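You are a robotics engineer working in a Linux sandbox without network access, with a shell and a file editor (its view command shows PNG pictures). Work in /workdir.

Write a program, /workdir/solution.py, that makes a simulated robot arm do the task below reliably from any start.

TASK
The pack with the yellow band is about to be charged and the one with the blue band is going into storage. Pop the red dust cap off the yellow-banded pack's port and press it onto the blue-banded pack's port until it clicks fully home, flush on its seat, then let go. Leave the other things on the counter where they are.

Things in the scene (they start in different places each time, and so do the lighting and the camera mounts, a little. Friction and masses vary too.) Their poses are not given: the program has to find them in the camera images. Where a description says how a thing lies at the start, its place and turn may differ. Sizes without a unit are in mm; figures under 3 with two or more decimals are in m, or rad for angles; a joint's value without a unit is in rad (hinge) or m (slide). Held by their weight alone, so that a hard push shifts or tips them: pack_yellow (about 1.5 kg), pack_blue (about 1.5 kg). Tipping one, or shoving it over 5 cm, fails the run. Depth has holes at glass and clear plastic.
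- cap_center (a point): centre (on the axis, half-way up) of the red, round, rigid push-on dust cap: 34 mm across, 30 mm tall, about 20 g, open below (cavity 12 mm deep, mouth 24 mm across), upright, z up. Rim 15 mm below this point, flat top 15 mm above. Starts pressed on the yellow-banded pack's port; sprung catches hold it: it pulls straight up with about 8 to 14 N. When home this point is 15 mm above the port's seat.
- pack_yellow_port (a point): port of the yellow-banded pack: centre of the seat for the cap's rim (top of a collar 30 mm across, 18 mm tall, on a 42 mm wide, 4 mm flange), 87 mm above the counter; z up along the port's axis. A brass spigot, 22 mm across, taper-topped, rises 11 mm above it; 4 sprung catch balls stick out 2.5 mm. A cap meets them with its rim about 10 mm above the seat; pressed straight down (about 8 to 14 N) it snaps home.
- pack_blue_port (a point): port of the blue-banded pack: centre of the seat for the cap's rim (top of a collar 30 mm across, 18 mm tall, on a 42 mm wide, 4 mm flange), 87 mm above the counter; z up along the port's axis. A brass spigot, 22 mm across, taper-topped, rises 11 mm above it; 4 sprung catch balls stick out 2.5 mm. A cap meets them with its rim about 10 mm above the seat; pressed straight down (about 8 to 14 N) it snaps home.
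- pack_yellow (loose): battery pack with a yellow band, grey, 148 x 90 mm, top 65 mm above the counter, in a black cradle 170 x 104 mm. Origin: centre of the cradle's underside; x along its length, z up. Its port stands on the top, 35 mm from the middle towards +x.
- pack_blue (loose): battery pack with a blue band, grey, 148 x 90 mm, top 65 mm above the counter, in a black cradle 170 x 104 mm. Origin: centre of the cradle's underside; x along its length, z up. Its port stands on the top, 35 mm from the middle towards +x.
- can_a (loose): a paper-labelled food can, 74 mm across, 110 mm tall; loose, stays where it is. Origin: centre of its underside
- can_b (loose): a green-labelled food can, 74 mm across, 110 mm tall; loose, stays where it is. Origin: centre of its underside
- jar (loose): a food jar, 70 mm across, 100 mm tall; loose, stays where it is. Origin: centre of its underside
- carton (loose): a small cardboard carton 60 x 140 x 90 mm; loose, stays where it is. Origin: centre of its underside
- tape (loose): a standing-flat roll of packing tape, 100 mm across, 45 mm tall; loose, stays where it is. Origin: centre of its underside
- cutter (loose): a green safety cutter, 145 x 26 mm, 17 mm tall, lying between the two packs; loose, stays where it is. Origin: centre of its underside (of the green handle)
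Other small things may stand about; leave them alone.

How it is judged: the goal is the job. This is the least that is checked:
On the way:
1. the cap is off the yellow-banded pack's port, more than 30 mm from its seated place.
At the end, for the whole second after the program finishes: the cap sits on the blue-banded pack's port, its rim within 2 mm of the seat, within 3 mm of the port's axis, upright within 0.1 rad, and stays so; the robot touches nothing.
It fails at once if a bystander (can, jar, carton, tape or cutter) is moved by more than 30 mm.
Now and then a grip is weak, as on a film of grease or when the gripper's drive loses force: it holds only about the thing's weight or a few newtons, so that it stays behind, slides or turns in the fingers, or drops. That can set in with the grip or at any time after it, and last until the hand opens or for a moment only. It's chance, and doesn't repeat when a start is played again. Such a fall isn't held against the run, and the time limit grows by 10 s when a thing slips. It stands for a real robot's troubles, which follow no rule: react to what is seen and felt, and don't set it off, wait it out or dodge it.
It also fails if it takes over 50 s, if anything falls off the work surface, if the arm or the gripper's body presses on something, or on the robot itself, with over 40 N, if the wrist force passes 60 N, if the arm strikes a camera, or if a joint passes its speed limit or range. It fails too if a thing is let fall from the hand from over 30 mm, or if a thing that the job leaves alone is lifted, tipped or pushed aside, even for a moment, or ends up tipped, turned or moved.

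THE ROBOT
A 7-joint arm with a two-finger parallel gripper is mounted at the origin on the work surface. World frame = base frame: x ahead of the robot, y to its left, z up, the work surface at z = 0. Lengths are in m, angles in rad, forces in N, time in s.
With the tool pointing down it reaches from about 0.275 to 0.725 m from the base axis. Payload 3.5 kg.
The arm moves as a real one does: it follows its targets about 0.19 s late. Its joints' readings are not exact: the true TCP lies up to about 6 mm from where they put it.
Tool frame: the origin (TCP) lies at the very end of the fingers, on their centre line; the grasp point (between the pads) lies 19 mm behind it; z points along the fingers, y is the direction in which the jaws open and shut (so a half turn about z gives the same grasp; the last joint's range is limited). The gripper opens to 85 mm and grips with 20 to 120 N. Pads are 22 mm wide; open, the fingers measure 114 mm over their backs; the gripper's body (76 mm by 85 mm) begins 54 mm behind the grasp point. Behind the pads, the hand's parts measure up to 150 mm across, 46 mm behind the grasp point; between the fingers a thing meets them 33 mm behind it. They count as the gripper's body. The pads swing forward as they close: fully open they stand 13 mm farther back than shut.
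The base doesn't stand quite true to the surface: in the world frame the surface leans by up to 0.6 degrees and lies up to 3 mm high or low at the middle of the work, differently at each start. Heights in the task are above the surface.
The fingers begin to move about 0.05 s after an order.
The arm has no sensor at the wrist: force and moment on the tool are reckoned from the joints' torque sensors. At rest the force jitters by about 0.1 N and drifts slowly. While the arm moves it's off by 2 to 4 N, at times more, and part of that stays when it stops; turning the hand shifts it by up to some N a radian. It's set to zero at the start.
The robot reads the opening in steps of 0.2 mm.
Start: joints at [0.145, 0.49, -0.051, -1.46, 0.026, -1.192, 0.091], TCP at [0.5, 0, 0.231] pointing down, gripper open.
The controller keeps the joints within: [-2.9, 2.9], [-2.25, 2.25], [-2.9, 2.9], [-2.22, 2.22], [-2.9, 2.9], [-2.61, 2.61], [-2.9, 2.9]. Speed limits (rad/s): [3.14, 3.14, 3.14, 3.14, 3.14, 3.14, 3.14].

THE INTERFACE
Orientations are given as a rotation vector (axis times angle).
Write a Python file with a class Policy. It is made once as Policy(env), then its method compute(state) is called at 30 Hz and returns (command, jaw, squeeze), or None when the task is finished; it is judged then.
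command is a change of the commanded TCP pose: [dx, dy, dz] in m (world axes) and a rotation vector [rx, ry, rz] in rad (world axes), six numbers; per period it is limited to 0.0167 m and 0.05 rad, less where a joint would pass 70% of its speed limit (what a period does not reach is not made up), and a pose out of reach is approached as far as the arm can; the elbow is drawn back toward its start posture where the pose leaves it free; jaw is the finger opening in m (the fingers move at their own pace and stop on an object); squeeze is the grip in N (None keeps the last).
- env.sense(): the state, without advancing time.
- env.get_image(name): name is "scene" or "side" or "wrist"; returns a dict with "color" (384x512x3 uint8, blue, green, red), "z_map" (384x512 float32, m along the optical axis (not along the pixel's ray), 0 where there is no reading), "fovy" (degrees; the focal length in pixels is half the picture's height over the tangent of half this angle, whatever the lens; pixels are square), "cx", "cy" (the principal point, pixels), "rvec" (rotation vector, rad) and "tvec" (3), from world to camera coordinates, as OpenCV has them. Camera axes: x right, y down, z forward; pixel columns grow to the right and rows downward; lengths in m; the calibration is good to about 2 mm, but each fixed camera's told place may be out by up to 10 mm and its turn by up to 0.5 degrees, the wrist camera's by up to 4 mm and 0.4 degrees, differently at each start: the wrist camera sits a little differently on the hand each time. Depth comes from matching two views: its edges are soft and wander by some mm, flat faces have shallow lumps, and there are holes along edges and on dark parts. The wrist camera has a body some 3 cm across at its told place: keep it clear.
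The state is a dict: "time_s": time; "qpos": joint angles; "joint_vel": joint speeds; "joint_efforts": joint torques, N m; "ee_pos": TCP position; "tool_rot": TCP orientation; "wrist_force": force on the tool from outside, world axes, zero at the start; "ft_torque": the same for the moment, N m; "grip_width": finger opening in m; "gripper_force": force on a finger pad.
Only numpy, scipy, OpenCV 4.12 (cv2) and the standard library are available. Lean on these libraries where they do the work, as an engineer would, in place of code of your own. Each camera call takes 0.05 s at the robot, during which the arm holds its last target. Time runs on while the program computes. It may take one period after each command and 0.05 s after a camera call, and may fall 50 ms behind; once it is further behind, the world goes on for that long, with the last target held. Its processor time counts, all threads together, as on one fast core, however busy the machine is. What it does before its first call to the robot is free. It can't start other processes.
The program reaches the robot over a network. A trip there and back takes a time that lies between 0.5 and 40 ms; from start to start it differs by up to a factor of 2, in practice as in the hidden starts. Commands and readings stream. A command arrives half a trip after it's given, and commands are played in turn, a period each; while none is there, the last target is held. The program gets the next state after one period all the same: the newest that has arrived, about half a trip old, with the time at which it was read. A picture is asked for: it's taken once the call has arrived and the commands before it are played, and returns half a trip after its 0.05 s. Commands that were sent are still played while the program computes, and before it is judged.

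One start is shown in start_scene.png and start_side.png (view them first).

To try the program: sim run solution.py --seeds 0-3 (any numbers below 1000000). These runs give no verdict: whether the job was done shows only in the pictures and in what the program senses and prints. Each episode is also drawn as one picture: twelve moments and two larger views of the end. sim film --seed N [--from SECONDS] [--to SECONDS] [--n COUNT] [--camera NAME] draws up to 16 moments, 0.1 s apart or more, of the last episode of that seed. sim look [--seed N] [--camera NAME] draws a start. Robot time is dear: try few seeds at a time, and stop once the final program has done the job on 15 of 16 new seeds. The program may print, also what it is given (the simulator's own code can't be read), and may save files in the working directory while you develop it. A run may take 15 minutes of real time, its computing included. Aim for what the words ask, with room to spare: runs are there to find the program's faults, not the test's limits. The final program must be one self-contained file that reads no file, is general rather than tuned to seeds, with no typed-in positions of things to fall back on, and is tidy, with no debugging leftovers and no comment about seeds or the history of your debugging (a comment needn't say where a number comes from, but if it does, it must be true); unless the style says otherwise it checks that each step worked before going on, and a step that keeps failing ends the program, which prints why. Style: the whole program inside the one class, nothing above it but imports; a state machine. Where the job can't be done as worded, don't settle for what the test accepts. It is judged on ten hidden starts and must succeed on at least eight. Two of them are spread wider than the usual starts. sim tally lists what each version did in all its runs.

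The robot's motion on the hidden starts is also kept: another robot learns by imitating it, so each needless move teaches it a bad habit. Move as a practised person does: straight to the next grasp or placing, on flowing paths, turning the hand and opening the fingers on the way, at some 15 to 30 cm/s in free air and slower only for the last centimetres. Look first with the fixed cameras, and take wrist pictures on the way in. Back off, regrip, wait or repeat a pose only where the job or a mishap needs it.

View /workdir/start_scene.png

View /workdir/start_side.png

```bash
cd /workdir; ls -la; sim --help; sim run --help; sim film --help; sim look --help; nproc; python3 -c "import cv2,scipy,numpy;print(cv2.__version__,scipy.__version__,numpy.__version__)"
```

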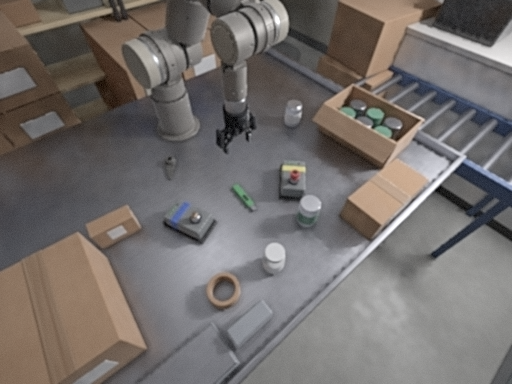

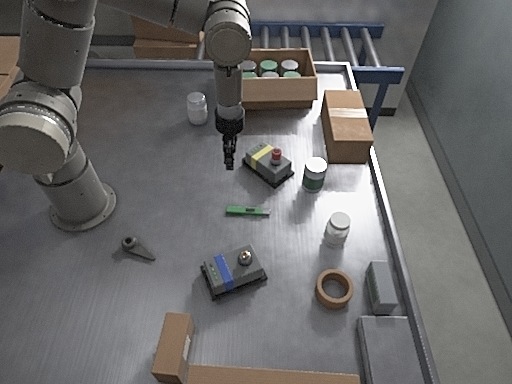

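```text
total 576
drwxr-xr-x  3 agent agent   4096 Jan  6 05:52 .
drwxr-xr-x 23 root  root    4096 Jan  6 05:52 ..
drwxr-xr-x  2 agent agent   4096 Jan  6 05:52 pics
-rw-r--r--  1 agent agent 290525 Jan  1  1970 start_scene.png
-rw-r--r--  1 agent agent 282972 Jan  1  1970 start_side.png
usage: sim [-h] {run,look,film,tally} ...

positional arguments:
  {run,look,film,tally}

options:
  -h, --help            show this help message and exit
usage: sim run [-h] [--seeds SEEDS] [--film] program

positional arguments:
  program

options:
  -h, --help     show this help message and exit
  --seeds SEEDS
  --film
usage: sim film [-h] [--seed SEED] [--from START] [--to STOP] [--n N]
                [--camera CAMERA]

options:
  -h, --help       show this help message and exit
  --seed SEED
  --from START
  --to STOP
  --n N
  --camera CAMERA
usage: sim look [-h] [--seed SEED] [--camera CAMERA]

options:
  -h, --help       show this help message and exit
  --seed SEED
  --camera CAMERA
4
4.12.0 1.16.1 2.3.5
```

```bash
cd /workdir; mkdir -p d; cat > grab.py <<'E'
import numpy as np, pickle, time
class Policy:
    def __init__(s, env):
        s.env=env
    def compute(s, st):
        d={n:s.env.get_image(n) for n in ("scene","side","wrist")}
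        d['st']=st
        print(st)
        for n in ("scene","side","wrist"): print({k:v for k,v in d[n].items() if k not in('color','z_map')})
        pickle.dump(d,open('/workdir/d/start_%d.pkl'%int(abs(d['scene']['tvec'][0])*1e6),'wb'))
        return None
E
sim run grab.py --seeds 0-5; ls d pics; sim look --seed 0 --camera wrist
```

```text
seed 0: ran (1.52 s)
  peaks (forces smoothed over 0.04 s; joint_speed as a share of its limit): {'wrist_N': 0.17, 'joint_speed': 0.0}
  printed:
    {'time_s': 0.0, 'qpos': array([ 0.14546775,  0.49776877, -0.04884659, -1.46028003,  0.02672475,
           -1.19230521,  0.0911246 ]), 'joint_vel': array([ 0.00053132,  0.00125206,  0.0010145 , -0.00101021,  0.00112699,
            0.00189712,  0.0001221 ]), 'joint_efforts': array([-3.56828270e-01, -6.47995396e+01, -7.68365364e+00,  2.72298201e+01,
           -1.98949642e+00, -5.02080169e-02,  7.37882387e-03]), 'ee_pos': array([0.49911509, 0.00120169, 0.22710113]), 'tool_rot': array([-3.14088220e+00, -2.12017463e-03,  1.29528906e-02]), 'wrist_force': array([0., 0., 0.]), 'ft_torque': array([-0.00444871, -0.00287759, -0.00669157]), 'gripper_force': 0.0, 'grip_width': 0.085476}
    {'fovy': 71.46626565560307, 'cx': 255.29211843021966, 'cy': 190.60993242598965, 'rvec': array([ 2.30583105,  1.10949115, -0.34584404]), 'tvec': array([-0.35208734, -0.31759666,  1.34035157])}
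    {'fovy': 55.73888045097615, 'cx': 256.057688385123, 'cy': 194.8880551664193, 'rvec': array([ 2.43671562, -0.01095549,  0.00644806]), 'tvec': array([-0.58466515,  0.04487664,  1.21129481])}
    {'fovy': 53.97346148438131, 'cx': 262.28762980632627, 'cy': 191.75874306951837, 'rvec': array([-2.0679371 ,  2.06419577,  0.30175435]), 'tvec': array([0.00214449, 0.44126295, 0.51599439])}
seed 1: ran (1.5 s)
  peaks (forces smoothed over 0.04 s; joint_speed as a share of its limit): {'wrist_N': 0.15, 'joint_speed': 0.0}
  printed:
    {'time_s': 0.0, 'qpos': array([ 0.14546168,  0.497712  , -0.04893323, -1.4602957 ,  0.02672463,
           -1.19228063,  0.09109329]), 'joint_vel': array([0.00067375, 0.00142073, 0.00254849, 0.00044197, 0.00124124,
           0.00085596, 0.00035139]), 'joint_efforts': array([-2.31083588e-01, -6.42009461e+01, -7.40735497e+00,  2.73547682e+01,
           -1.97326193e+00, -1.82018750e-02,  7.10619986e-03]), 'ee_pos': array([0.49911476, 0.00115539, 0.22713225]), 'tool_rot': array([-3.14091444e+00, -2.03954198e-03,  1.28413876e-02]), 'wrist_force': array([0., 0., 0.]), 'ft_torque': array([ 0.00660331, -0.01510807,  0.00446987]), 'gripper_force': 0.0, 'grip_width': 0.085476}
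    {'fovy': 71.46626565560307, 'cx': 255.29211843021966, 'cy': 190.60993242598965, 'rvec': array([ 2.2896217 ,  1.05740381, -0.35643423]), 'tvec': array([-0.3753299 , -0.30150562,  1.31997527])}
    {'fovy': 55.73888045097615, 'cx': 256.057688385123, 'cy': 194.8880551664193, 'rvec': array([ 2.45517396, -0.05921232, -0.01807245]), 'tvec': array([-0.58323517,  0.07164135,  1.21530643])}
    {'fovy': 53.97346148438131, 'cx': 262.28762980632627, 'cy': 191.75874306951837, 'rvec': array([-2.06786254,  2.06436327,  0.30163659]), 'tvec': array([0.0021285 , 0.44128616, 0.51600947])}
seed 2: ran (1.49 s)
  peaks (forces smoothed over 0.04 s; joint_speed as a share of its limit): {'wrist_N': 0.06, 'joint_speed': 0.0}
  printed:
    {'time_s': 0.0, 'qpos': array([ 0.14550187,  0.48995598, -0.04886837, -1.46019479,  0.0267027 ,
           -1.19225876,  0.09110395]), 'joint_vel': array([ 2.39882872e-03,  1.98854381e-04,  1.66779141e-03,  1.40264549e-04,
            4.77731277e-04, -9.06724724e-05,  1.40602915e-04]), 'joint_efforts': array([-5.90028731e-01, -7.56358623e+01, -7.74496027e+00,  2.70872142e+01,
           -1.99455204e+00, -1.06575341e-01, -1.22606250e-03]), 'ee_pos': array([0.50006629, 0.00133772, 0.23099398]), 'tool_rot': array([-3.13979917e+00, -2.20261390e-03,  6.00411189e-04]), 'wrist_force': array([0., 0., 0.]), 'ft_torque': array([ 0.00166302,  0.00867609, -0.00472532]), 'gripper_force': 0.0, 'grip_width': 0.085476}
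    {'fovy': 71.46626565560307, 'cx': 255.29211843021966, 'cy': 190.60993242598965, 'rvec': array([ 2.3071291 ,  1.12283713, -0.36170313]), 'tvec': array([-0.34622523, -0.34154563,  1.33210543])}
    {'fovy': 55.73888045097615, 'cx': 256.057688385123, 'cy': 194.8880551664193, 'rvec': array([ 2.47131991, -0.02730849,  0.02867508]), 'tvec': array([-0.60411991,  0.04159988,  1.21456215])}
    {'fovy': 53.97346148438131, 'cx': 262.28762980632627, 'cy': 191.75874306951837, 'rvec': array([-2.07302022,  2.0690201 ,  0.29533923]), 'tvec': array([0.00253157, 0.44390717, 0.51674846])}
seed 3: ran (1.5 s)
  peaks (forces smoothed over 0.04 s; joint_speed as a share of its limit): {'wrist_N': 0.16, 'joint_speed': 0.0}
  printed:
    {'time_s': 0.0, 'qpos': array([ 0.14540462,  0.49785633, -0.04888028, -1.46028342,  0.02674183,
           -1.19225056,  0.09110887]), 'joint_vel': array([ 1.30102220e-03,  2.04406936e-03,  1.71631890e-03, -1.45186900e-03,
            1.81068284e-04, -6.50114178e-05,  1.43536523e-04]), 'joint_efforts': array([-5.28503206e-02, -6.54213273e+01, -7.66387704e+00,  2.70972863e+01,
           -1.96819233e+00, -1.55111476e-01,  8.75241870e-03]), 'ee_pos': array([0.49911878, 0.00115882, 0.22705856]), 'tool_rot': array([-3.14088973e+00, -1.98880822e-03,  1.30074170e-02]), 'wrist_force': array([0., 0., 0.]), 'ft_torque': array([-0.00439479, -0.00610955, -0.00934256]), 'gripper_force': 0.0, 'grip_width': 0.085476}
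    {'fovy': 71.46626565560307, 'cx': 255.29211843021966, 'cy': 190.60993242598965, 'rvec': array([ 2.3125229 ,  1.12003716, -0.34710134]), 'tvec': array([-0.34678767, -0.34823739,  1.33136969])}
    {'fovy': 55.73888045097615, 'cx': 256.057688385123, 'cy': 194.8880551664193, 'rvec': array([ 2.4580494 , -0.01851999,  0.031065  ]), 'tvec': array([-0.57768168,  0.04120844,  1.18141839])}
    {'fovy': 53.97346148438131, 'cx': 262.28762980632627, 'cy': 191.75874306951837, 'rvec': array([-2.06779253,  2.06431359,  0.30175119]), 'tvec': array([0.00212827, 0.44127228, 0.51598306])}
seed 4: ran (1.52 s)
  peaks (forces smoothed over 0.04 s; joint_speed as a share of its limit): {'wrist_N': 0.06, 'joint_speed': 0.0}
  printed:
    {'time_s': 0.0, 'qpos': array([ 0.1454365 ,  0.48995482, -0.0489499 , -1.46659601,  0.02671362,
           -1.19228481,  0.09107386]), 'joint_vel': array([ 1.25532716e-03, -7.27693978e-04,  7.29619263e-04,  5.31348441e-04,
            6.12546821e-04, -4.79048794e-05,  1.15520905e-04]), 'joint_efforts': array([-2.76483835e-01, -7.49765380e+01, -7.39605640e+00,  2.29407506e+01,
           -1.97571790e+00, -1.32440991e-02, -3.06866669e-03]), 'ee_pos': array([0.49695655, 0.00090379, 0.22904757]), 'tool_rot': array([-3.14046056e+00, -1.78795705e-03,  1.06287589e-02]), 'wrist_force': array([0., 0., 0.]), 'ft_torque': array([ 0.01735304, -0.01246368,  0.01863518]), 'gripper_force': 0.0, 'grip_width': 0.085476}
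    {'fovy': 71.46626565560307, 'cx': 255.29211843021966, 'cy': 190.60993242598965, 'rvec': array([ 2.28129548,  1.11334734, -0.39085017]), 'tvec': array([-0.34752928, -0.28860818,  1.34826693])}
    {'fovy': 55.73888045097615, 'cx': 256.057688385123, 'cy': 194.8880551664193, 'rvec': array([ 2.44973397,  0.04976079, -0.02841855]), 'tvec': array([-0.55533267,  0.02506949,  1.26738166])}
    {'fovy': 53.97346148438131, 'cx': 262.28762980632627, 'cy': 191.75874306951837, 'rvec': array([-2.0687515 ,  2.06542097,  0.30087454]), 'tvec': array([0.00208371, 0.4391377 , 0.5166427 ])}
seed 5: ran (1.5 s)
  peaks (forces smoothed over 0.04 s; joint_speed as a share of its limit): {'wrist_N': 0.06, 'joint_speed': 0.0}
  printed:
    {'time_s': 0.0, 'qpos': array([ 0.14551665,  0.489939  , -0.04884763, -1.46022104,  0.02672992,
           -1.19230508,  0.09106914]), 'joint_vel': array([ 0.00136141, -0.00110619,  0.00159646,  0.000869  ,  0.00073889,
           -0.00208775, -0.0005342 ]), 'joint_efforts': array([-5.31811462e-01, -7.55294954e+01, -7.75338675e+00,  2.70975272e+01,
           -2.00682990e+00, -1.02412065e-01,  1.04425997e-02]), 'ee_pos': array([0.50003924, 0.00136195, 0.23099057]), 'tool_rot': array([-3.13976870e+00, -2.29246484e-03,  6.93278972e-04]), 'wrist_force': array([0., 0., 0.]), 'ft_torque': array([-0.00146653,  0.00392544,  0.00629252]), 'gripper_force': 0.0, 'grip_width': 0.085476}
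    {'fovy': 71.46626565560307, 'cx': 255.29211843021966, 'cy': 190.60993242598965, 'rvec': array([ 2.29908118,  1.10098137, -0.33708169]), 'tvec': array([-0.36153934, -0.33126447,  1.33055273])}
    {'fovy': 55.73888045097615, 'cx': 256.057688385123, 'cy': 194.8880551664193, 'rvec': array([ 2.43406307e+00, -6.02771333e-02,  1.23213349e-04]), 'tvec': array([-0.57281986,  0.08484617,  1.21462515])}
    {'fovy': 53.97346148438131, 'cx': 262.28762980632627, 'cy': 191.75874306951837, 'rvec': array([-2.07309571,  2.06895097,  0.29535524]), 'tvec': array([0.00253955, 0.44390917, 0.51675034])}
6 run
d:
start_346225.pkl
start_346787.pkl
start_347529.pkl
start_352087.pkl
start_361539.pkl
start_375329.pkl

pics:
picture: /workdir/pics/look_1.png
```

```bash
cd /workdir; cat > v.py <<'E'
import pickle,glob,cv2,numpy as np
from scipy.spatial.transform import Rotation as R
rows=[]
for f in sorted(glob.glob('d/start_*.pkl')):
    d=pickle.load(open(f,'rb'))
    rows.append(np.hstack([d[n]['color'] for n in('scene','side','wrist')]))
    w=d['wrist'];Rc=R.from_rotvec(w['rvec']).as_matrix();c=-Rc.T@w['tvec']
    Rt=R.from_rotvec(d['st']['tool_rot']).as_matrix()
    print(f,Rt.T@(c-d['st']['ee_pos']),(Rt.T@Rc.T).round(3).tolist())
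cv2.imwrite('d/a.png',np.vstack(rows[:3]));cv2.imwrite('d/b.png',np.vstack(rows[3:]))
r=[]
for n in('scene','side','wrist'):
    w=d[n];z=w['z_map'];f=192/np.tan(np.radians(w['fovy'])/2)
    v,u=np.mgrid[:384,:512];P=np.dstack([(u-w['cx'])/f*z,(v-w['cy'])/f*z,z]);Rc=R.from_rotvec(w['rvec']).as_matrix()
    W=(P-w['tvec'])@Rc
    im=cv2.applyColorMap(np.clip((W[...,2]+.02)/.16*255,0,255).astype(np.uint8),cv2.COLORMAP_TURBO);im[z==0]=0
    r.append(np.vstack([w['color'],im]))
cv2.imwrite('d/c.png',np.hstack(r))
E
python3 v.py
```

View /workdir/d/a.png

View /workdir/d/b.png

View /workdir/d/c.png

```text
d/start_346225.pkl [ 0.06998014 -0.00165421 -0.14194902] [[0.0, -0.961, -0.278], [1.0, 0.0, 0.0], [-0.0, -0.278, 0.961]]
d/start_346787.pkl [ 0.06998211 -0.00166013 -0.14196204] [[0.0, -0.961, -0.278], [1.0, 0.0, 0.0], [-0.0, -0.278, 0.961]]
d/start_347529.pkl [ 0.06996481 -0.00168475 -0.14193184] [[0.0, -0.961, -0.278], [1.0, 0.0, 0.0], [-0.0, -0.278, 0.961]]
d/start_352087.pkl [ 0.06998021 -0.00168647 -0.14193798] [[0.0, -0.961, -0.278], [1.0, 0.0, 0.0], [-0.0, -0.278, 0.961]]
d/start_361539.pkl [ 0.07000228 -0.00166837 -0.14195609] [[0.0, -0.961, -0.278], [1.0, 0.0, 0.0], [-0.0, -0.278, 0.961]]
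d/start_375329.pkl [ 0.0699814  -0.00166616 -0.14196492] [[0.0, -0.961, -0.278], [1.0, 0.0, 0.0], [-0.0, -0.278, 0.961]]
```

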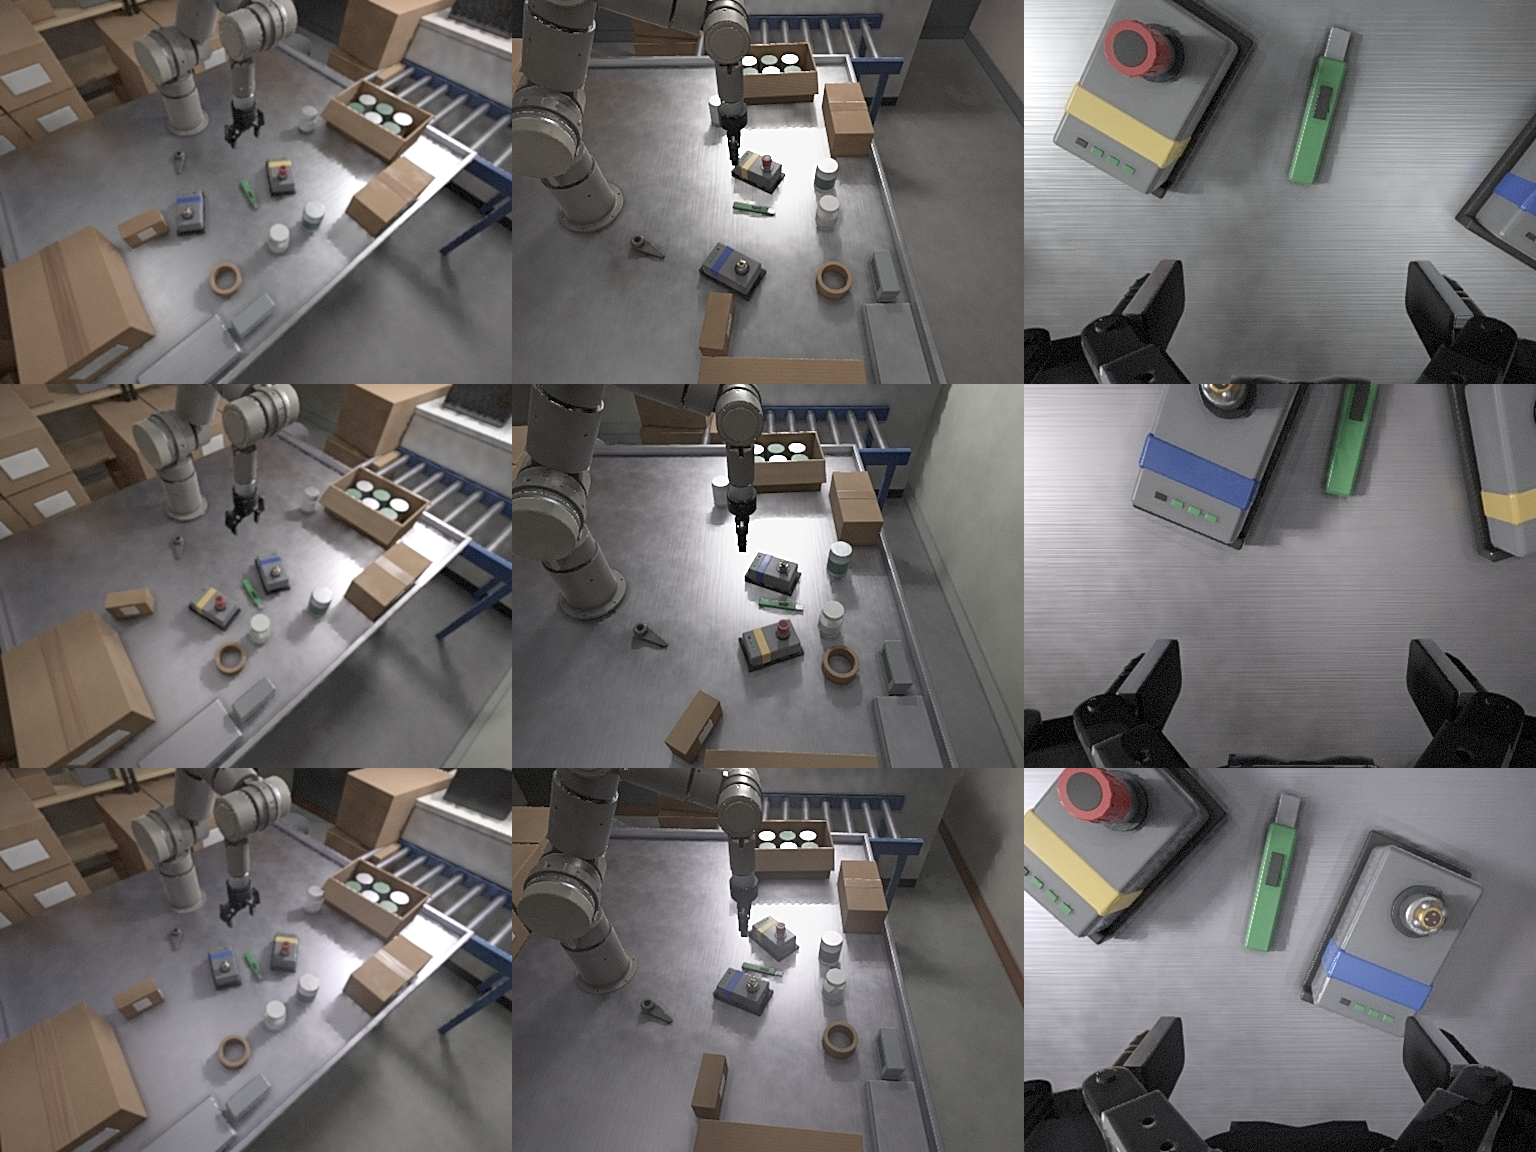

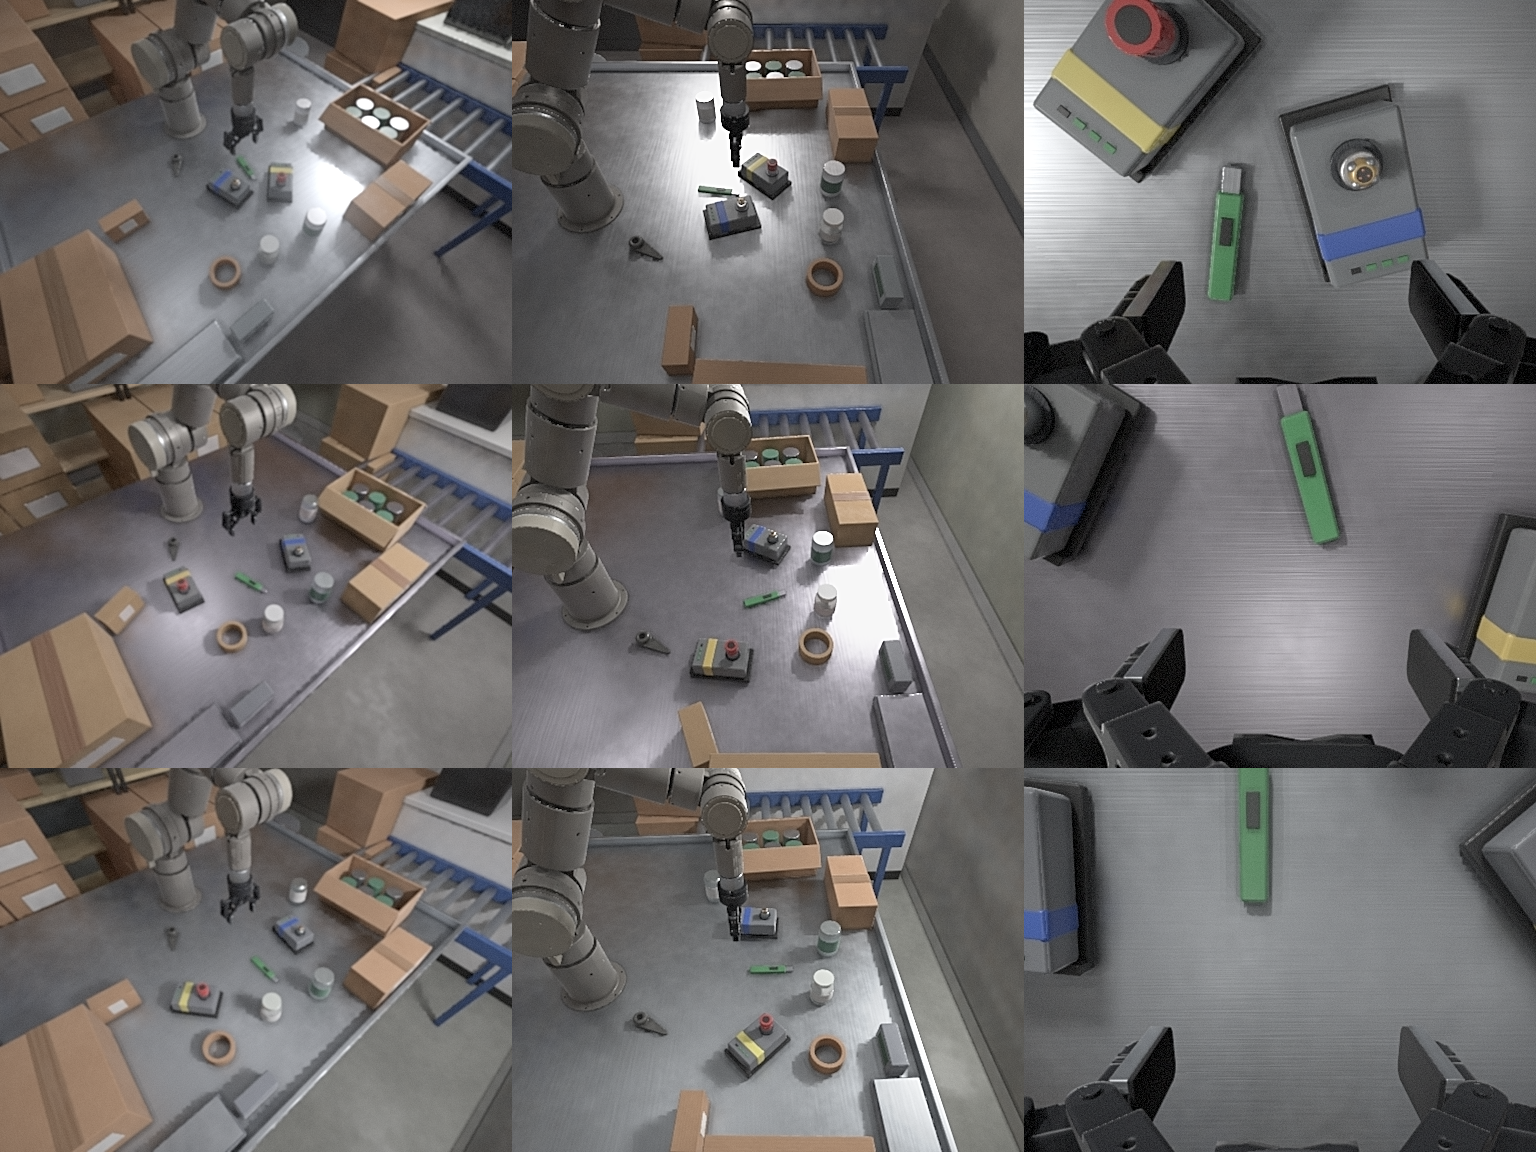

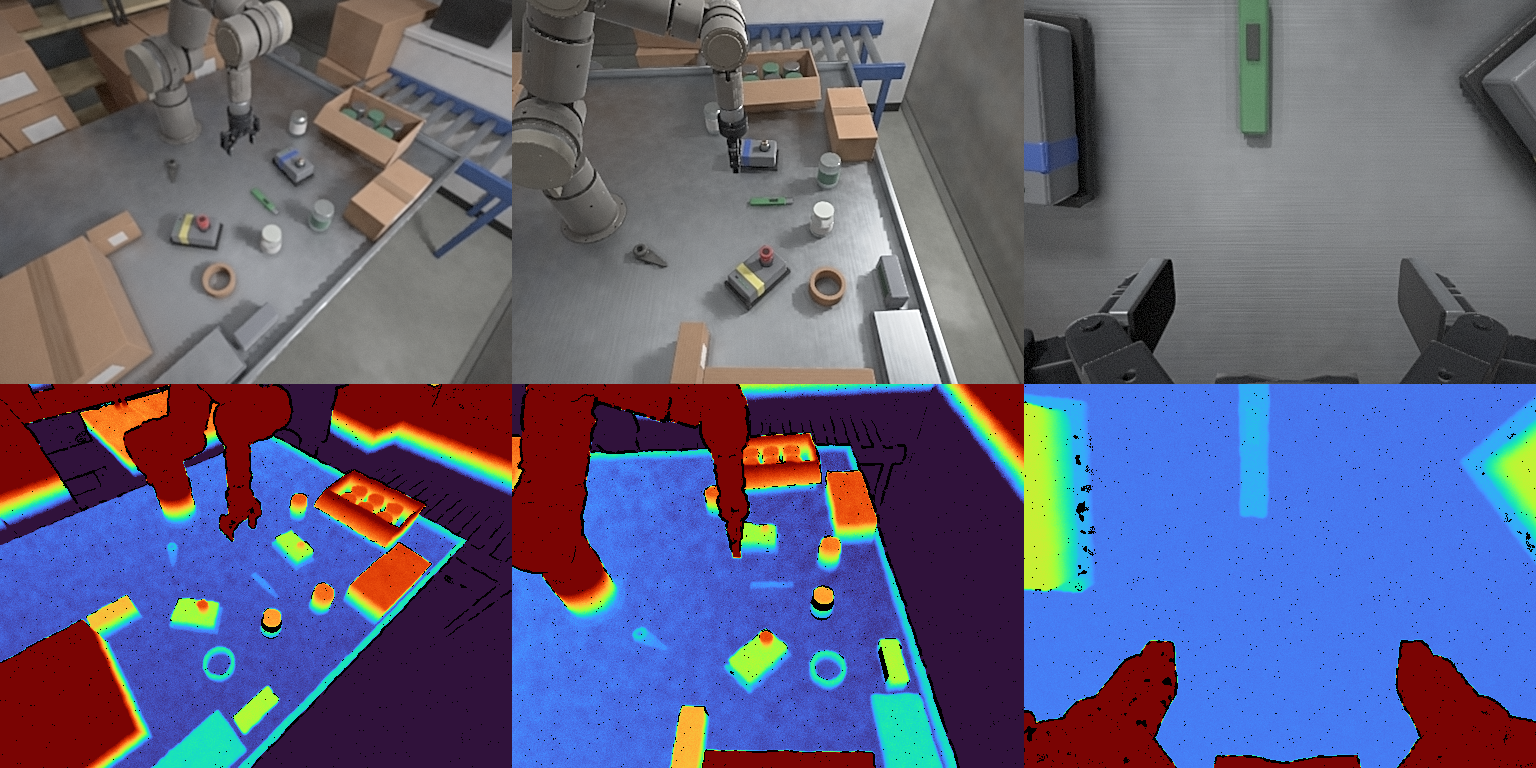

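```bash
cd /workdir; cat > co.py <<'E'
import pickle,glob,cv2,numpy as np,time
from scipy.spatial.transform import Rotation as R
def cloud(w):
    z=w['z_map'];f=192/np.tan(np.radians(w['fovy'])/2)
    v,u=np.mgrid[:384,:512];P=np.dstack([(u-w['cx'])/f*z,(v-w['cy'])/f*z,z]);Rc=R.from_rotvec(w['rvec']).as_matrix()
    return (P-w['tvec'])@Rc
def coarse(w,pr=False):
    W=cloud(w);ok=w['z_map']>0
    r=np.hypot(W[...,0],W[...,1]);area=ok&(r>.25)&(r<.8)&(W[...,0]>.2)&(abs(W[...,1])<.45)
    p=W[area&(abs(W[...,2])<.03)][::7]
    k=np.ones(len(p),bool)
    for t in(.012,.006,.004):
        A=np.c_[p[:,:2],np.ones(len(p))];c=np.linalg.lstsq(A[k],p[k,2],rcond=None)[0];k=abs(A@c-p[:,2])<t
    h=W[...,2]-W[...,:2]@c[:2]-c[2]
    hsv=cv2.cvtColor(w['color'],cv2.COLOR_BGR2HSV);H,S,V=cv2.split(hsv)
    red=area&((H<6)|(H>170))&(S>90)&(V>40)&(h>.08)&(h<.135)
    blue=area&(H>102)&(H<125)&(S>100)&(V>40)&(h>.045)&(h<.08)
    def big(m):
        n,l,s,_=cv2.connectedComponentsWithStats(m.astype(np.uint8))
        if n<2:return None
        if pr:print('   sizes',sorted(s[1:,4])[::-1][:4])
        return l==1+np.argmax(s[1:,4])
    a=big(red);b=big(blue)
    cap=W[a].mean(0);band=W[b].mean(0)
    d=np.linalg.norm(W[...,:2]-band[:2],axis=2)
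    bump=big(area&(h>.077)&(h<.11)&(d>.045)&(d<.1))
    port=W[bump].mean(0)
    if pr:print(c.round(4),cap.round(3),band.round(3),port.round(3),np.linalg.norm((port-band)[:2]).round(3),np.median(hsv[a],0),np.median(hsv[b],0))
    return cap,port,c
if __name__=='__main__':
  for f in sorted(glob.glob('d/start_*.pkl')):
    d=pickle.load(open(f,'rb'));print(f)
    for n in('scene','side'):coarse(d[n],True)
E
python3 co.py
```

```text
d/start_346225.pkl
   sizes [np.int32(27)]
   sizes [np.int32(62)]
   sizes [np.int32(64)]
[ 0.0013  0.0151 -0.0008] [0.598 0.101 0.113] [ 0.456 -0.231  0.062] [ 0.514 -0.266  0.085] 0.068 [178. 103.  98.] [114. 112. 125.]
   sizes [np.int32(34)]
   sizes [np.int32(116)]
   sizes [np.int32(103)]
[ 0.0088  0.0104 -0.0054] [0.599 0.1   0.103] [ 0.462 -0.241  0.061] [ 0.523 -0.269  0.085] 0.067 [  1.  106.5  64.5] [114. 108. 114.]
d/start_346787.pkl
   sizes [np.int32(45)]
   sizes [np.int32(30)]
   sizes [np.int32(52)]
[ 0.0118  0.0001 -0.0143] [ 0.617 -0.202  0.104] [0.56  0.072 0.058] [0.623 0.046 0.083] 0.067 [179. 100. 102.] [113. 105. 136.]
   sizes [np.int32(41)]
   sizes [np.int32(16)]
   sizes [np.int32(76)]
[ 0.0115 -0.0043 -0.0157] [ 0.612 -0.209  0.094] [0.551 0.033 0.045] [0.627 0.045 0.079] 0.077 [  0. 109.  66.] [113.5 121.   59. ]
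d/start_347529.pkl
   sizes [np.int32(6), np.int32(3)]
   sizes [np.int32(46)]
   sizes [np.int32(54)]
[-0.0109 -0.0007  0.0166] [0.603 0.117 0.118] [ 0.45  -0.075  0.076] [ 0.515 -0.101  0.099] 0.07 [177.   97.5 102. ] [113. 107. 144.]
   sizes [np.int32(1)]
   sizes [np.int32(86)]
[-0.01    0.0028  0.0083] [[[ 0.597 -0.764  0.988]
  [ 0.597 -0.764  0.988]
  [-1.714  2.386 -0.318]
  ...
  [ 2.003  1.585  0.046]
  [ 2.001  1.57   0.052]
  [ 2.     1.559  0.057]]

 [[ 0.597 -0.764  0.988]
  [-1.723  2.381 -0.324]
  [-1.696  2.355 -0.313]
  ...
  [ 1.999  1.573  0.045]
  [ 2.004  1.571  0.046]
  [ 1.994  1.545  0.057]]

 [[-1.739  2.384 -0.333]
  [-1.739  2.396 -0.338]
  [-1.714  2.375 -0.329]
  ...
  [ 2.007  1.581  0.036]
  [ 1.997  1.554  0.047]
  [ 1.996  1.543  0.052]]

 ...

 [[-0.052 -0.574  0.009]
  [-0.05  -0.574  0.008]
  [-0.047 -0.574  0.01 ]
  ...
  [ 1.672 -0.331 -0.763]
  [ 1.676 -0.331 -0.762]
  [ 1.682 -0.33  -0.765]]

 [[-0.051 -0.576  0.01 ]
  [-0.047 -0.576  0.011]
  [-0.048 -0.575  0.006]
  ...
  [ 1.673 -0.334 -0.767]
  [ 1.672 -0.336 -0.759]
  [ 1.676 -0.336 -0.758]]

 [[-0.053 -0.578  0.005]
  [-0.051 -0.577  0.004]
  [-0.045 -0.578  0.009]
  ...
  [ 1.667 -0.34  -0.761]
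  [ 1.678 -0.337 -0.77 ]
  [ 1.675 -0.34  -0.759]]] [ 0.432 -0.113  0.057] [ 0.513 -0.105  0.093] 0.081 [[[  0.   8.  31.]
  [ 15.  21.  24.]
  [ 15.  22.  23.]
  ...
  [ 19.  18. 114.]
  [ 17.  15. 117.]
  [ 15.  17. 118.]]

 [[ 30.  12.  21.]
  [ 15.  26.  20.]
  [ 15.  51.  10.]
  ...
  [ 19.  17. 120.]
  [ 17.  15. 119.]
  [ 15.  18. 116.]]

 [[ 30.   9.  28.]
  [ 15.  28.  18.]
  [ 15.  15.  35.]
  ...
  [ 17.  16. 115.]
  [ 17.  16. 114.]
  [ 15.  18. 116.]]

 ...

 [[135.  12.  86.]
  [140.  10.  80.]
  [140.   9.  85.]
  ...
  [ 20.   8.  92.]
  [ 23.  12.  87.]
  [ 23.  11.  90.]]

 [[140.   9.  83.]
  [135.  12.  85.]
  [135.  12.  84.]
  ...
  [ 23.  11.  91.]
  [ 23.  11.  93.]
  [ 15.  11.  91.]]

 [[143.  12.  82.]
  [140.   9.  85.]
  [143.  12.  86.]
  ...
  [ 23.  11.  91.]
  [ 15.  11.  91.]
  [ 18.  14.  89.]]] [114. 102.  80.]
d/start_352087.pkl
   sizes [np.int32(65)]
   sizes [np.int32(55)]
[-0.0065  0.0121  0.017 ] [[[-1.049 -0.402  0.349]
  [-1.044 -0.398  0.349]
  [-1.03  -0.394  0.352]
  ...
  [ 0.623  1.528  0.4  ]
  [ 0.628  1.524  0.402]
  [ 0.631  1.525  0.403]]

 [[-1.031 -0.405  0.35 ]
  [-1.014 -0.4    0.353]
  [-1.022 -0.397  0.351]
  ...
  [ 0.627  1.524  0.398]
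  [ 0.63   1.524  0.399]
  [ 1.025 -0.379  0.91 ]]

 [[-1.019 -0.407  0.349]
  [-1.017 -0.403  0.349]
  [-1.016 -0.399  0.348]
  ...
  [ 0.629  1.524  0.394]
  [ 1.025 -0.379  0.91 ]
  [ 0.636  1.527  0.395]]

 ...

 [[ 0.294 -1.292 -0.614]
  [ 0.299 -1.285 -0.608]
  [ 0.301 -1.282 -0.61 ]
  ...
  [ 1.837  0.632 -0.742]
  [ 1.838  0.633 -0.737]
  [ 1.841  0.638 -0.738]]

 [[ 0.301 -1.288 -0.607]
  [ 0.305 -1.283 -0.604]
  [ 0.307 -1.282 -0.608]
  ...
  [ 1.84   0.629 -0.744]
  [ 1.842  0.632 -0.742]
  [ 1.845  0.636 -0.742]]

 [[ 0.307 -1.287 -0.603]
  [ 0.307 -1.288 -0.611]
  [ 0.31  -1.283 -0.609]
  ...
  [ 1.837  0.618 -0.733]
  [ 1.843  0.626 -0.74 ]
  [ 1.844  0.627 -0.735]]] [ 0.44  -0.077  0.079] [ 0.503 -0.052  0.102] 0.068 [[[ 13.  75. 102.]
  [ 13.  79.  97.]
  [ 13.  77.  99.]
  ...
  [ 15.  26.  40.]
  [ 12.  31.  41.]
  [ 12.  30.  43.]]

 [[ 13.  80.  99.]
  [ 13.  78. 101.]
  [ 12.  76. 101.]
  ...
  [ 15.  42.  36.]
  [ 10.  35.  44.]
  [  9.  66.  27.]]

 [[ 12.  76. 101.]
  [ 13.  76. 101.]
  [ 13.  78. 101.]
  ...
  [ 13.  42.  43.]
  [ 13.  51.  35.]
  [  9.  50.  36.]]

 ...

 [[ 13.  81.  60.]
  [ 11. 103.  47.]
  [ 12.  98.  47.]
  ...
  [170.   9.  87.]
  [  0.   6.  81.]
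  [  0.   6.  81.]]

 [[ 11.  93.  52.]
  [ 11. 105.  46.]
  [ 11. 118.  41.]
  ...
  [  0.  10.  80.]
  [  0.   6.  83.]
  [  0.   6.  79.]]

 [[ 11.  99.  49.]
  [ 11.  95.  51.]
  [ 11.  95.  51.]
  ...
  [  0.   6.  86.]
  [  0.   9.  85.]
  [  0.   6.  83.]]] [113. 110. 137.]
   sizes [np.int32(28)]
   sizes [np.int32(28)]
   sizes [np.int32(76)]
[-0.0083  0.0097  0.006 ] [0.597 0.086 0.103] [ 0.45  -0.109  0.057] [ 0.502 -0.051  0.09 ] 0.077 [  0.  109.   61.5] [113. 120.  67.]
d/start_361539.pkl
   sizes [np.int32(38)]
   sizes [np.int32(38), np.int32(1)]
   sizes [np.int32(54)]
[-0.004   0.0053  0.0007] [ 0.476 -0.254  0.107] [0.545 0.231 0.067] [0.603 0.196 0.089] 0.068 [ 91.5 100.5 124. ] [113. 108. 152.]
   sizes [np.int32(73)]
   sizes [np.int32(77)]
   sizes [np.int32(54)]
[0.0009 0.0133 0.0047] [ 0.465 -0.256  0.109] [0.536 0.222 0.073] [0.599 0.197 0.094] 0.068 [  0. 106.  88.] [113. 113. 149.]
d/start_375329.pkl
   sizes [np.int32(68)]
   sizes [np.int32(53)]
   sizes [np.int32(51)]
[-0.0065  0.0041 -0.0004] [ 0.582 -0.23   0.107] [0.515 0.231 0.061] [0.585 0.234 0.085] 0.07 [179.  108.  148.5] [113. 111. 153.]
   sizes [np.int32(77)]
   sizes [np.int32(98)]
   sizes [np.int32(47)]
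[-0.0127 -0.002   0.0028] [ 0.571 -0.24   0.105] [0.515 0.225 0.059] [0.583 0.224 0.082] 0.068 [  0. 106. 112.] [112. 121. 159.]
```

```bash
cd /workdir; cat > v2.py <<'E'
from co import *
caps={'346225':(.598,.1),'346787':(.615,-.205),'347529':(.6,.117),'352087':(.597,.086),'361539':(.47,-.255),'375329':(.575,-.235)}
rows=[[],[],[],[]]
for k,c in caps.items():
    d=pickle.load(open(f'd/start_{k}.pkl','rb'))
    for i,n in enumerate(('scene','side')):
        w=d[n];p=R.from_rotvec(w['rvec']).apply([c[0]-.02,c[1],.08])+w['tvec'];f=192/np.tan(np.radians(w['fovy'])/2)
        u,v=int(p[0]/p[2]*f+w['cx']),int(p[1]/p[2]*f+w['cy'])
        rows[2*i].append(cv2.resize(w['color'][v-32:v+32,u-32:u+32],None,fx=4,fy=4,interpolation=0))
        W=cloud(w);im=cv2.applyColorMap(np.clip((W[...,2]+.02)/.16*255,0,255).astype(np.uint8),cv2.COLORMAP_TURBO);im[w['z_map']==0]=0
        rows[2*i+1].append(cv2.resize(im[v-32:v+32,u-32:u+32],None,fx=4,fy=4,interpolation=0))
cv2.imwrite('d/a.png',np.vstack([np.hstack(r) for r in rows]))
E
python3 v2.py
```

View /workdir/d/a.png

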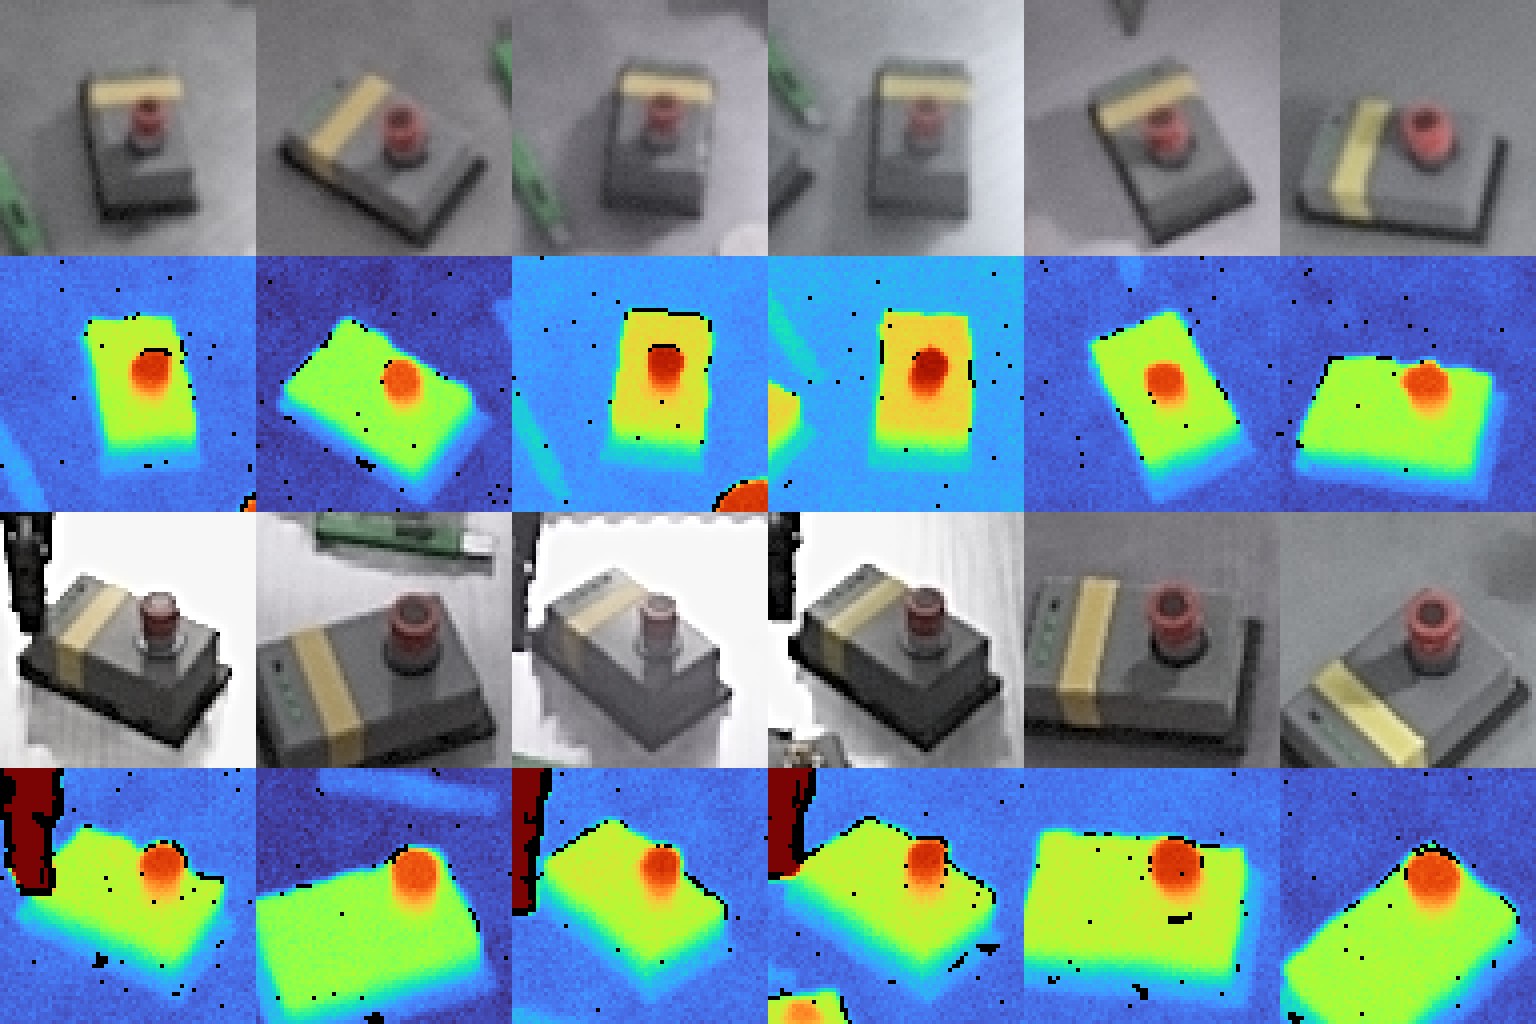

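```bash
cd /workdir; cat > co.py <<'E'
import pickle,glob,cv2,numpy as np,time
from scipy.spatial.transform import Rotation as R
def cloud(w):
    z=w['z_map'];f=192/np.tan(np.radians(w['fovy'])/2)
    v,u=np.mgrid[:384,:512];P=np.dstack([(u-w['cx'])/f*z,(v-w['cy'])/f*z,z]);Rc=R.from_rotvec(w['rvec']).as_matrix()
    return (P-w['tvec'])@Rc
def coarse(w,pr=False):
    W=cloud(w);ok=w['z_map']>0
    r=np.hypot(W[...,0],W[...,1]);area=ok&(r>.2)&(r<.85)&(W[...,0]>.1)
    p=W[area&(abs(W[...,2])<.03)][::7]
    k=np.ones(len(p),bool)
    for t in(.012,.006,.004):
        A=np.c_[p[:,:2],np.ones(len(p))];c=np.linalg.lstsq(A[k],p[k,2],rcond=None)[0];k=abs(A@c-p[:,2])<t
    h=W[...,2]-W[...,:2]@c[:2]-c[2]
    lab=cv2.cvtColor(w['color'],cv2.COLOR_BGR2LAB).astype(float)
    n,l,s,_=cv2.connectedComponentsWithStats((area&(h>.078)&(h<.135)).astype(np.uint8))
    m=area&(h>.05)&(h<.075);T=W[m][:,:2];B=lab[m][:,2]
    out={}
    for i in range(1,n):
        if not 12<s[i,4]<500:continue
        q=W[l==i];hh=h[l==i];top=np.percentile(hh,85)
        xy=q[hh>top-.008,:2].mean(0)
        ext=np.percentile(np.linalg.norm(q[:,:2]-xy,axis=1),90)
        if ext>.028: continue
        d=np.linalg.norm(T-xy,axis=1)
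        ring=(d>.022)&(d<.045);band=(d>.055)&(d<.09)
        if ring.sum()<.8*s[i,4] or band.sum()<20:continue
        b=B[band]-np.median(B[ring])
        y,bl=(b>10).mean(),(b<-10).mean()
        if pr:print('  ',xy.round(3),top.round(3),ext.round(3),s[i,4],ring.sum(),band.sum(),y.round(2),bl.round(2))
        out['y' if y>bl else 'b']=xy
    return out
if __name__=='__main__':
  for f in sorted(glob.glob('d/start_*.pkl')):
    d=pickle.load(open(f,'rb'));print(f)
    for n in('scene','side'):print(n);coarse(d[n],True)
E
python3 co.py
python3 - <<'E'
s=open('/workdir/co.py').read().split("if __name__")[0]
s+='''
class Policy:
    def __init__(s,env):
        s.env=env;s.g=s.run();s.log=[];s.im=[];s.jaw=.085;s.sq=40;s.tag=''
    def compute(s,st):
        s.st=st
        try: d=next(s.g)
        except StopIteration:
            pickle.dump((s.log,s.im),open('/workdir/d/probe_%d.pkl'%s.id,'wb'));return None
        s.log.append((st,s.cmd.copy(),s.tag))
        return np.r_[d,0,0,0],s.jaw,s.sq
    def pic(s,t):
        i=s.env.get_image('wrist');s.im.append((t,i,s.st,s.env.sense()));return i
    def go(s,p,v=.2,pic=None):
        a=s.cmd.copy();p=np.array(p);n=max(8,int(np.linalg.norm(p-a)/v*30*1.5))
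        for i in range(1,n+1):
            u=i/n;q=a+(p-a)*(3*u*u-2*u**3);d=q-s.cmd;s.cmd=q
            if pic and i==int(n*.85):s.pic(pic)
            yield d
    def wait(s,n):
        for i in range(n):yield np.zeros(3)
    def run(s):
        s.cmd=np.array([.5,0,.231])
        a=s.env.get_image('scene');b=s.env.get_image('side');s.id=int(abs(a['tvec'][0])*1e6)
        A=coarse(a);B=coarse(b);y=(A['y']+B['y'])/2;bl=(A['b']+B['b'])/2
        s.jaw=.06
        for nm,c,zs in(('b',bl,(.19,.15,.125)),('y',y,(.19,.15,.13))):
            for z in zs:
                s.tag=nm+str(z)
                yield from s.go([*c,z],pic=s.tag+'mv')
                yield from s.wait(15);i=s.pic(s.tag)
            if nm=='b':yield from s.go([*c,.18])
        W=cloud(i);hsv=cv2.cvtColor(i['color'],cv2.COLOR_BGR2HSV)
        m=((hsv[...,0]<8)|(hsv[...,0]>170))&(hsv[...,1]>90)&(i['z_map']>0)&(W[...,2]>.09)
        q=W[m];zt=np.percentile(q[:,2],70);q=q[abs(q[:,2]-zt)<.003];c=(np.percentile(q,2,0)+np.percentile(q,98,0))/2;print(y,c,zt)
        s.tag='down';yield from s.go([c[0],c[1],zt-.026],.08);yield from s.wait(12);s.pic('down')
        s.tag='close';s.jaw=0.02;yield from s.wait(25);s.pic('closed')
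        s.tag='pull';yield from s.go(s.cmd+[0,0,.04],.04);yield from s.wait(12);s.pic('held')
        s.tag='up';yield from s.go(s.cmd+[0,0,.04]);yield from s.wait(12);s.pic('held2')
        s.tag='back';yield from s.go(s.cmd-[0,0,.06]);yield from s.wait(12);s.pic('held3')
        s.tag='press'
        f0=s.st['wrist_force'][2]
        for k in range(70):
            if s.st['wrist_force'][2]-f0>25:break
            d=np.array([0,0,-.0005]);s.cmd=s.cmd+d;yield d
        s.tag='hold';yield from s.wait(12);s.pic('pressed')
        s.tag='open';s.jaw=.06;yield from s.wait(15);s.pic('open')
        s.tag='leave';yield from s.go(s.cmd+[0,0,.05]);yield from s.wait(10);s.pic('left')
'''
open('/workdir/probe.py','w').write(s)
E
sim run probe.py --seeds 0-1; ls d pics
```

```text
d/start_346225.pkl
scene
   [0.593 0.111] 0.118 0.023 112 209 133 0.86 0.0
   [ 0.512 -0.266] 0.096 0.014 63 297 208 0.02 0.74
side
   [0.603 0.109] 0.114 0.022 131 267 223 0.66 0.0
   [ 0.522 -0.269] 0.097 0.016 99 533 405 0.0 0.63
d/start_346787.pkl
scene
   [0.623 0.046] 0.098 0.016 52 249 169 0.0 0.75
   [ 0.61  -0.198] 0.117 0.021 111 290 232 0.79 0.0
side
   [0.628 0.045] 0.095 0.018 73 308 259 0.0 0.26
   [ 0.614 -0.2  ] 0.118 0.019 174 409 413 0.66 0.0
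d/start_347529.pkl
scene
   [0.594 0.128] 0.116 0.017 95 224 135 0.83 0.0
   [ 0.514 -0.1  ] 0.097 0.016 52 261 173 0.0 0.81
side
   [ 0.513 -0.105] 0.097 0.017 83 350 288 0.0 0.58
d/start_352087.pkl
scene
   [0.601 0.095] 0.116 0.025 105 214 138 0.78 0.0
   [ 0.502 -0.051] 0.097 0.015 54 253 178 0.0 0.75
side
   [ 0.502 -0.052] 0.097 0.019 73 338 306 0.0 0.61
d/start_361539.pkl
scene
   [0.601 0.196] 0.098 0.017 51 215 144 0.0 0.84
   [ 0.471 -0.251] 0.117 0.026 111 256 176 0.84 0.0
side
   [0.6   0.198] 0.093 0.015 50 252 197 0.0 0.75
   [ 0.466 -0.25 ] 0.117 0.021 178 467 417 0.75 0.0
d/start_375329.pkl
scene
   [0.584 0.231] 0.096 0.021 51 200 147 0.0 0.81
   [ 0.576 -0.229] 0.117 0.023 141 307 265 0.82 0.0
side
   [0.583 0.223] 0.094 0.018 44 230 179 0.0 0.83
   [ 0.572 -0.234] 0.117 0.019 181 418 440 0.74 0.0
seed 0: stopped at 0.14 s: the program stopped with an error, or used up its computing time (0.14 s)
  peaks (forces smoothed over 0.04 s; joint_speed as a share of its limit): {'wrist_N': 0.17, 'joint_speed': 0.0}
  printed:
    Traceback (most recent call last):
      File "/workdir/probe.py", line 39, in compute
        try: d=next(s.g)
               ~~~~^^^^^
      File "/workdir/probe.py", line 57, in run
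        A=coarse(a);B=coarse(b);y=(A['y']+B['y'])/2;bl=(A['b']+B['b'])/2
                                          ~^^^^^
    KeyError: 'y'
seed 1: ran (20.66 s, 0.08 s of it while the program computed)
  peaks (forces smoothed over 0.04 s; joint_speed as a share of its limit): {'wrist_N': 31.13, 'joint_speed': 0.12}
  printed:
    [ 0.57392777 -0.23175713] [ 0.57061306 -0.22806292  0.12018696] 0.12088557354563728
seed 1 drawn, picture: /workdir/pics/film_8_1.png
2 run
d:
a.png
b.png
c.png
probe_375329.pkl
start_346225.pkl
start_346787.pkl
start_347529.pkl
start_352087.pkl
start_361539.pkl
start_375329.pkl

pics:
film_8_1.png
look_1.png
```

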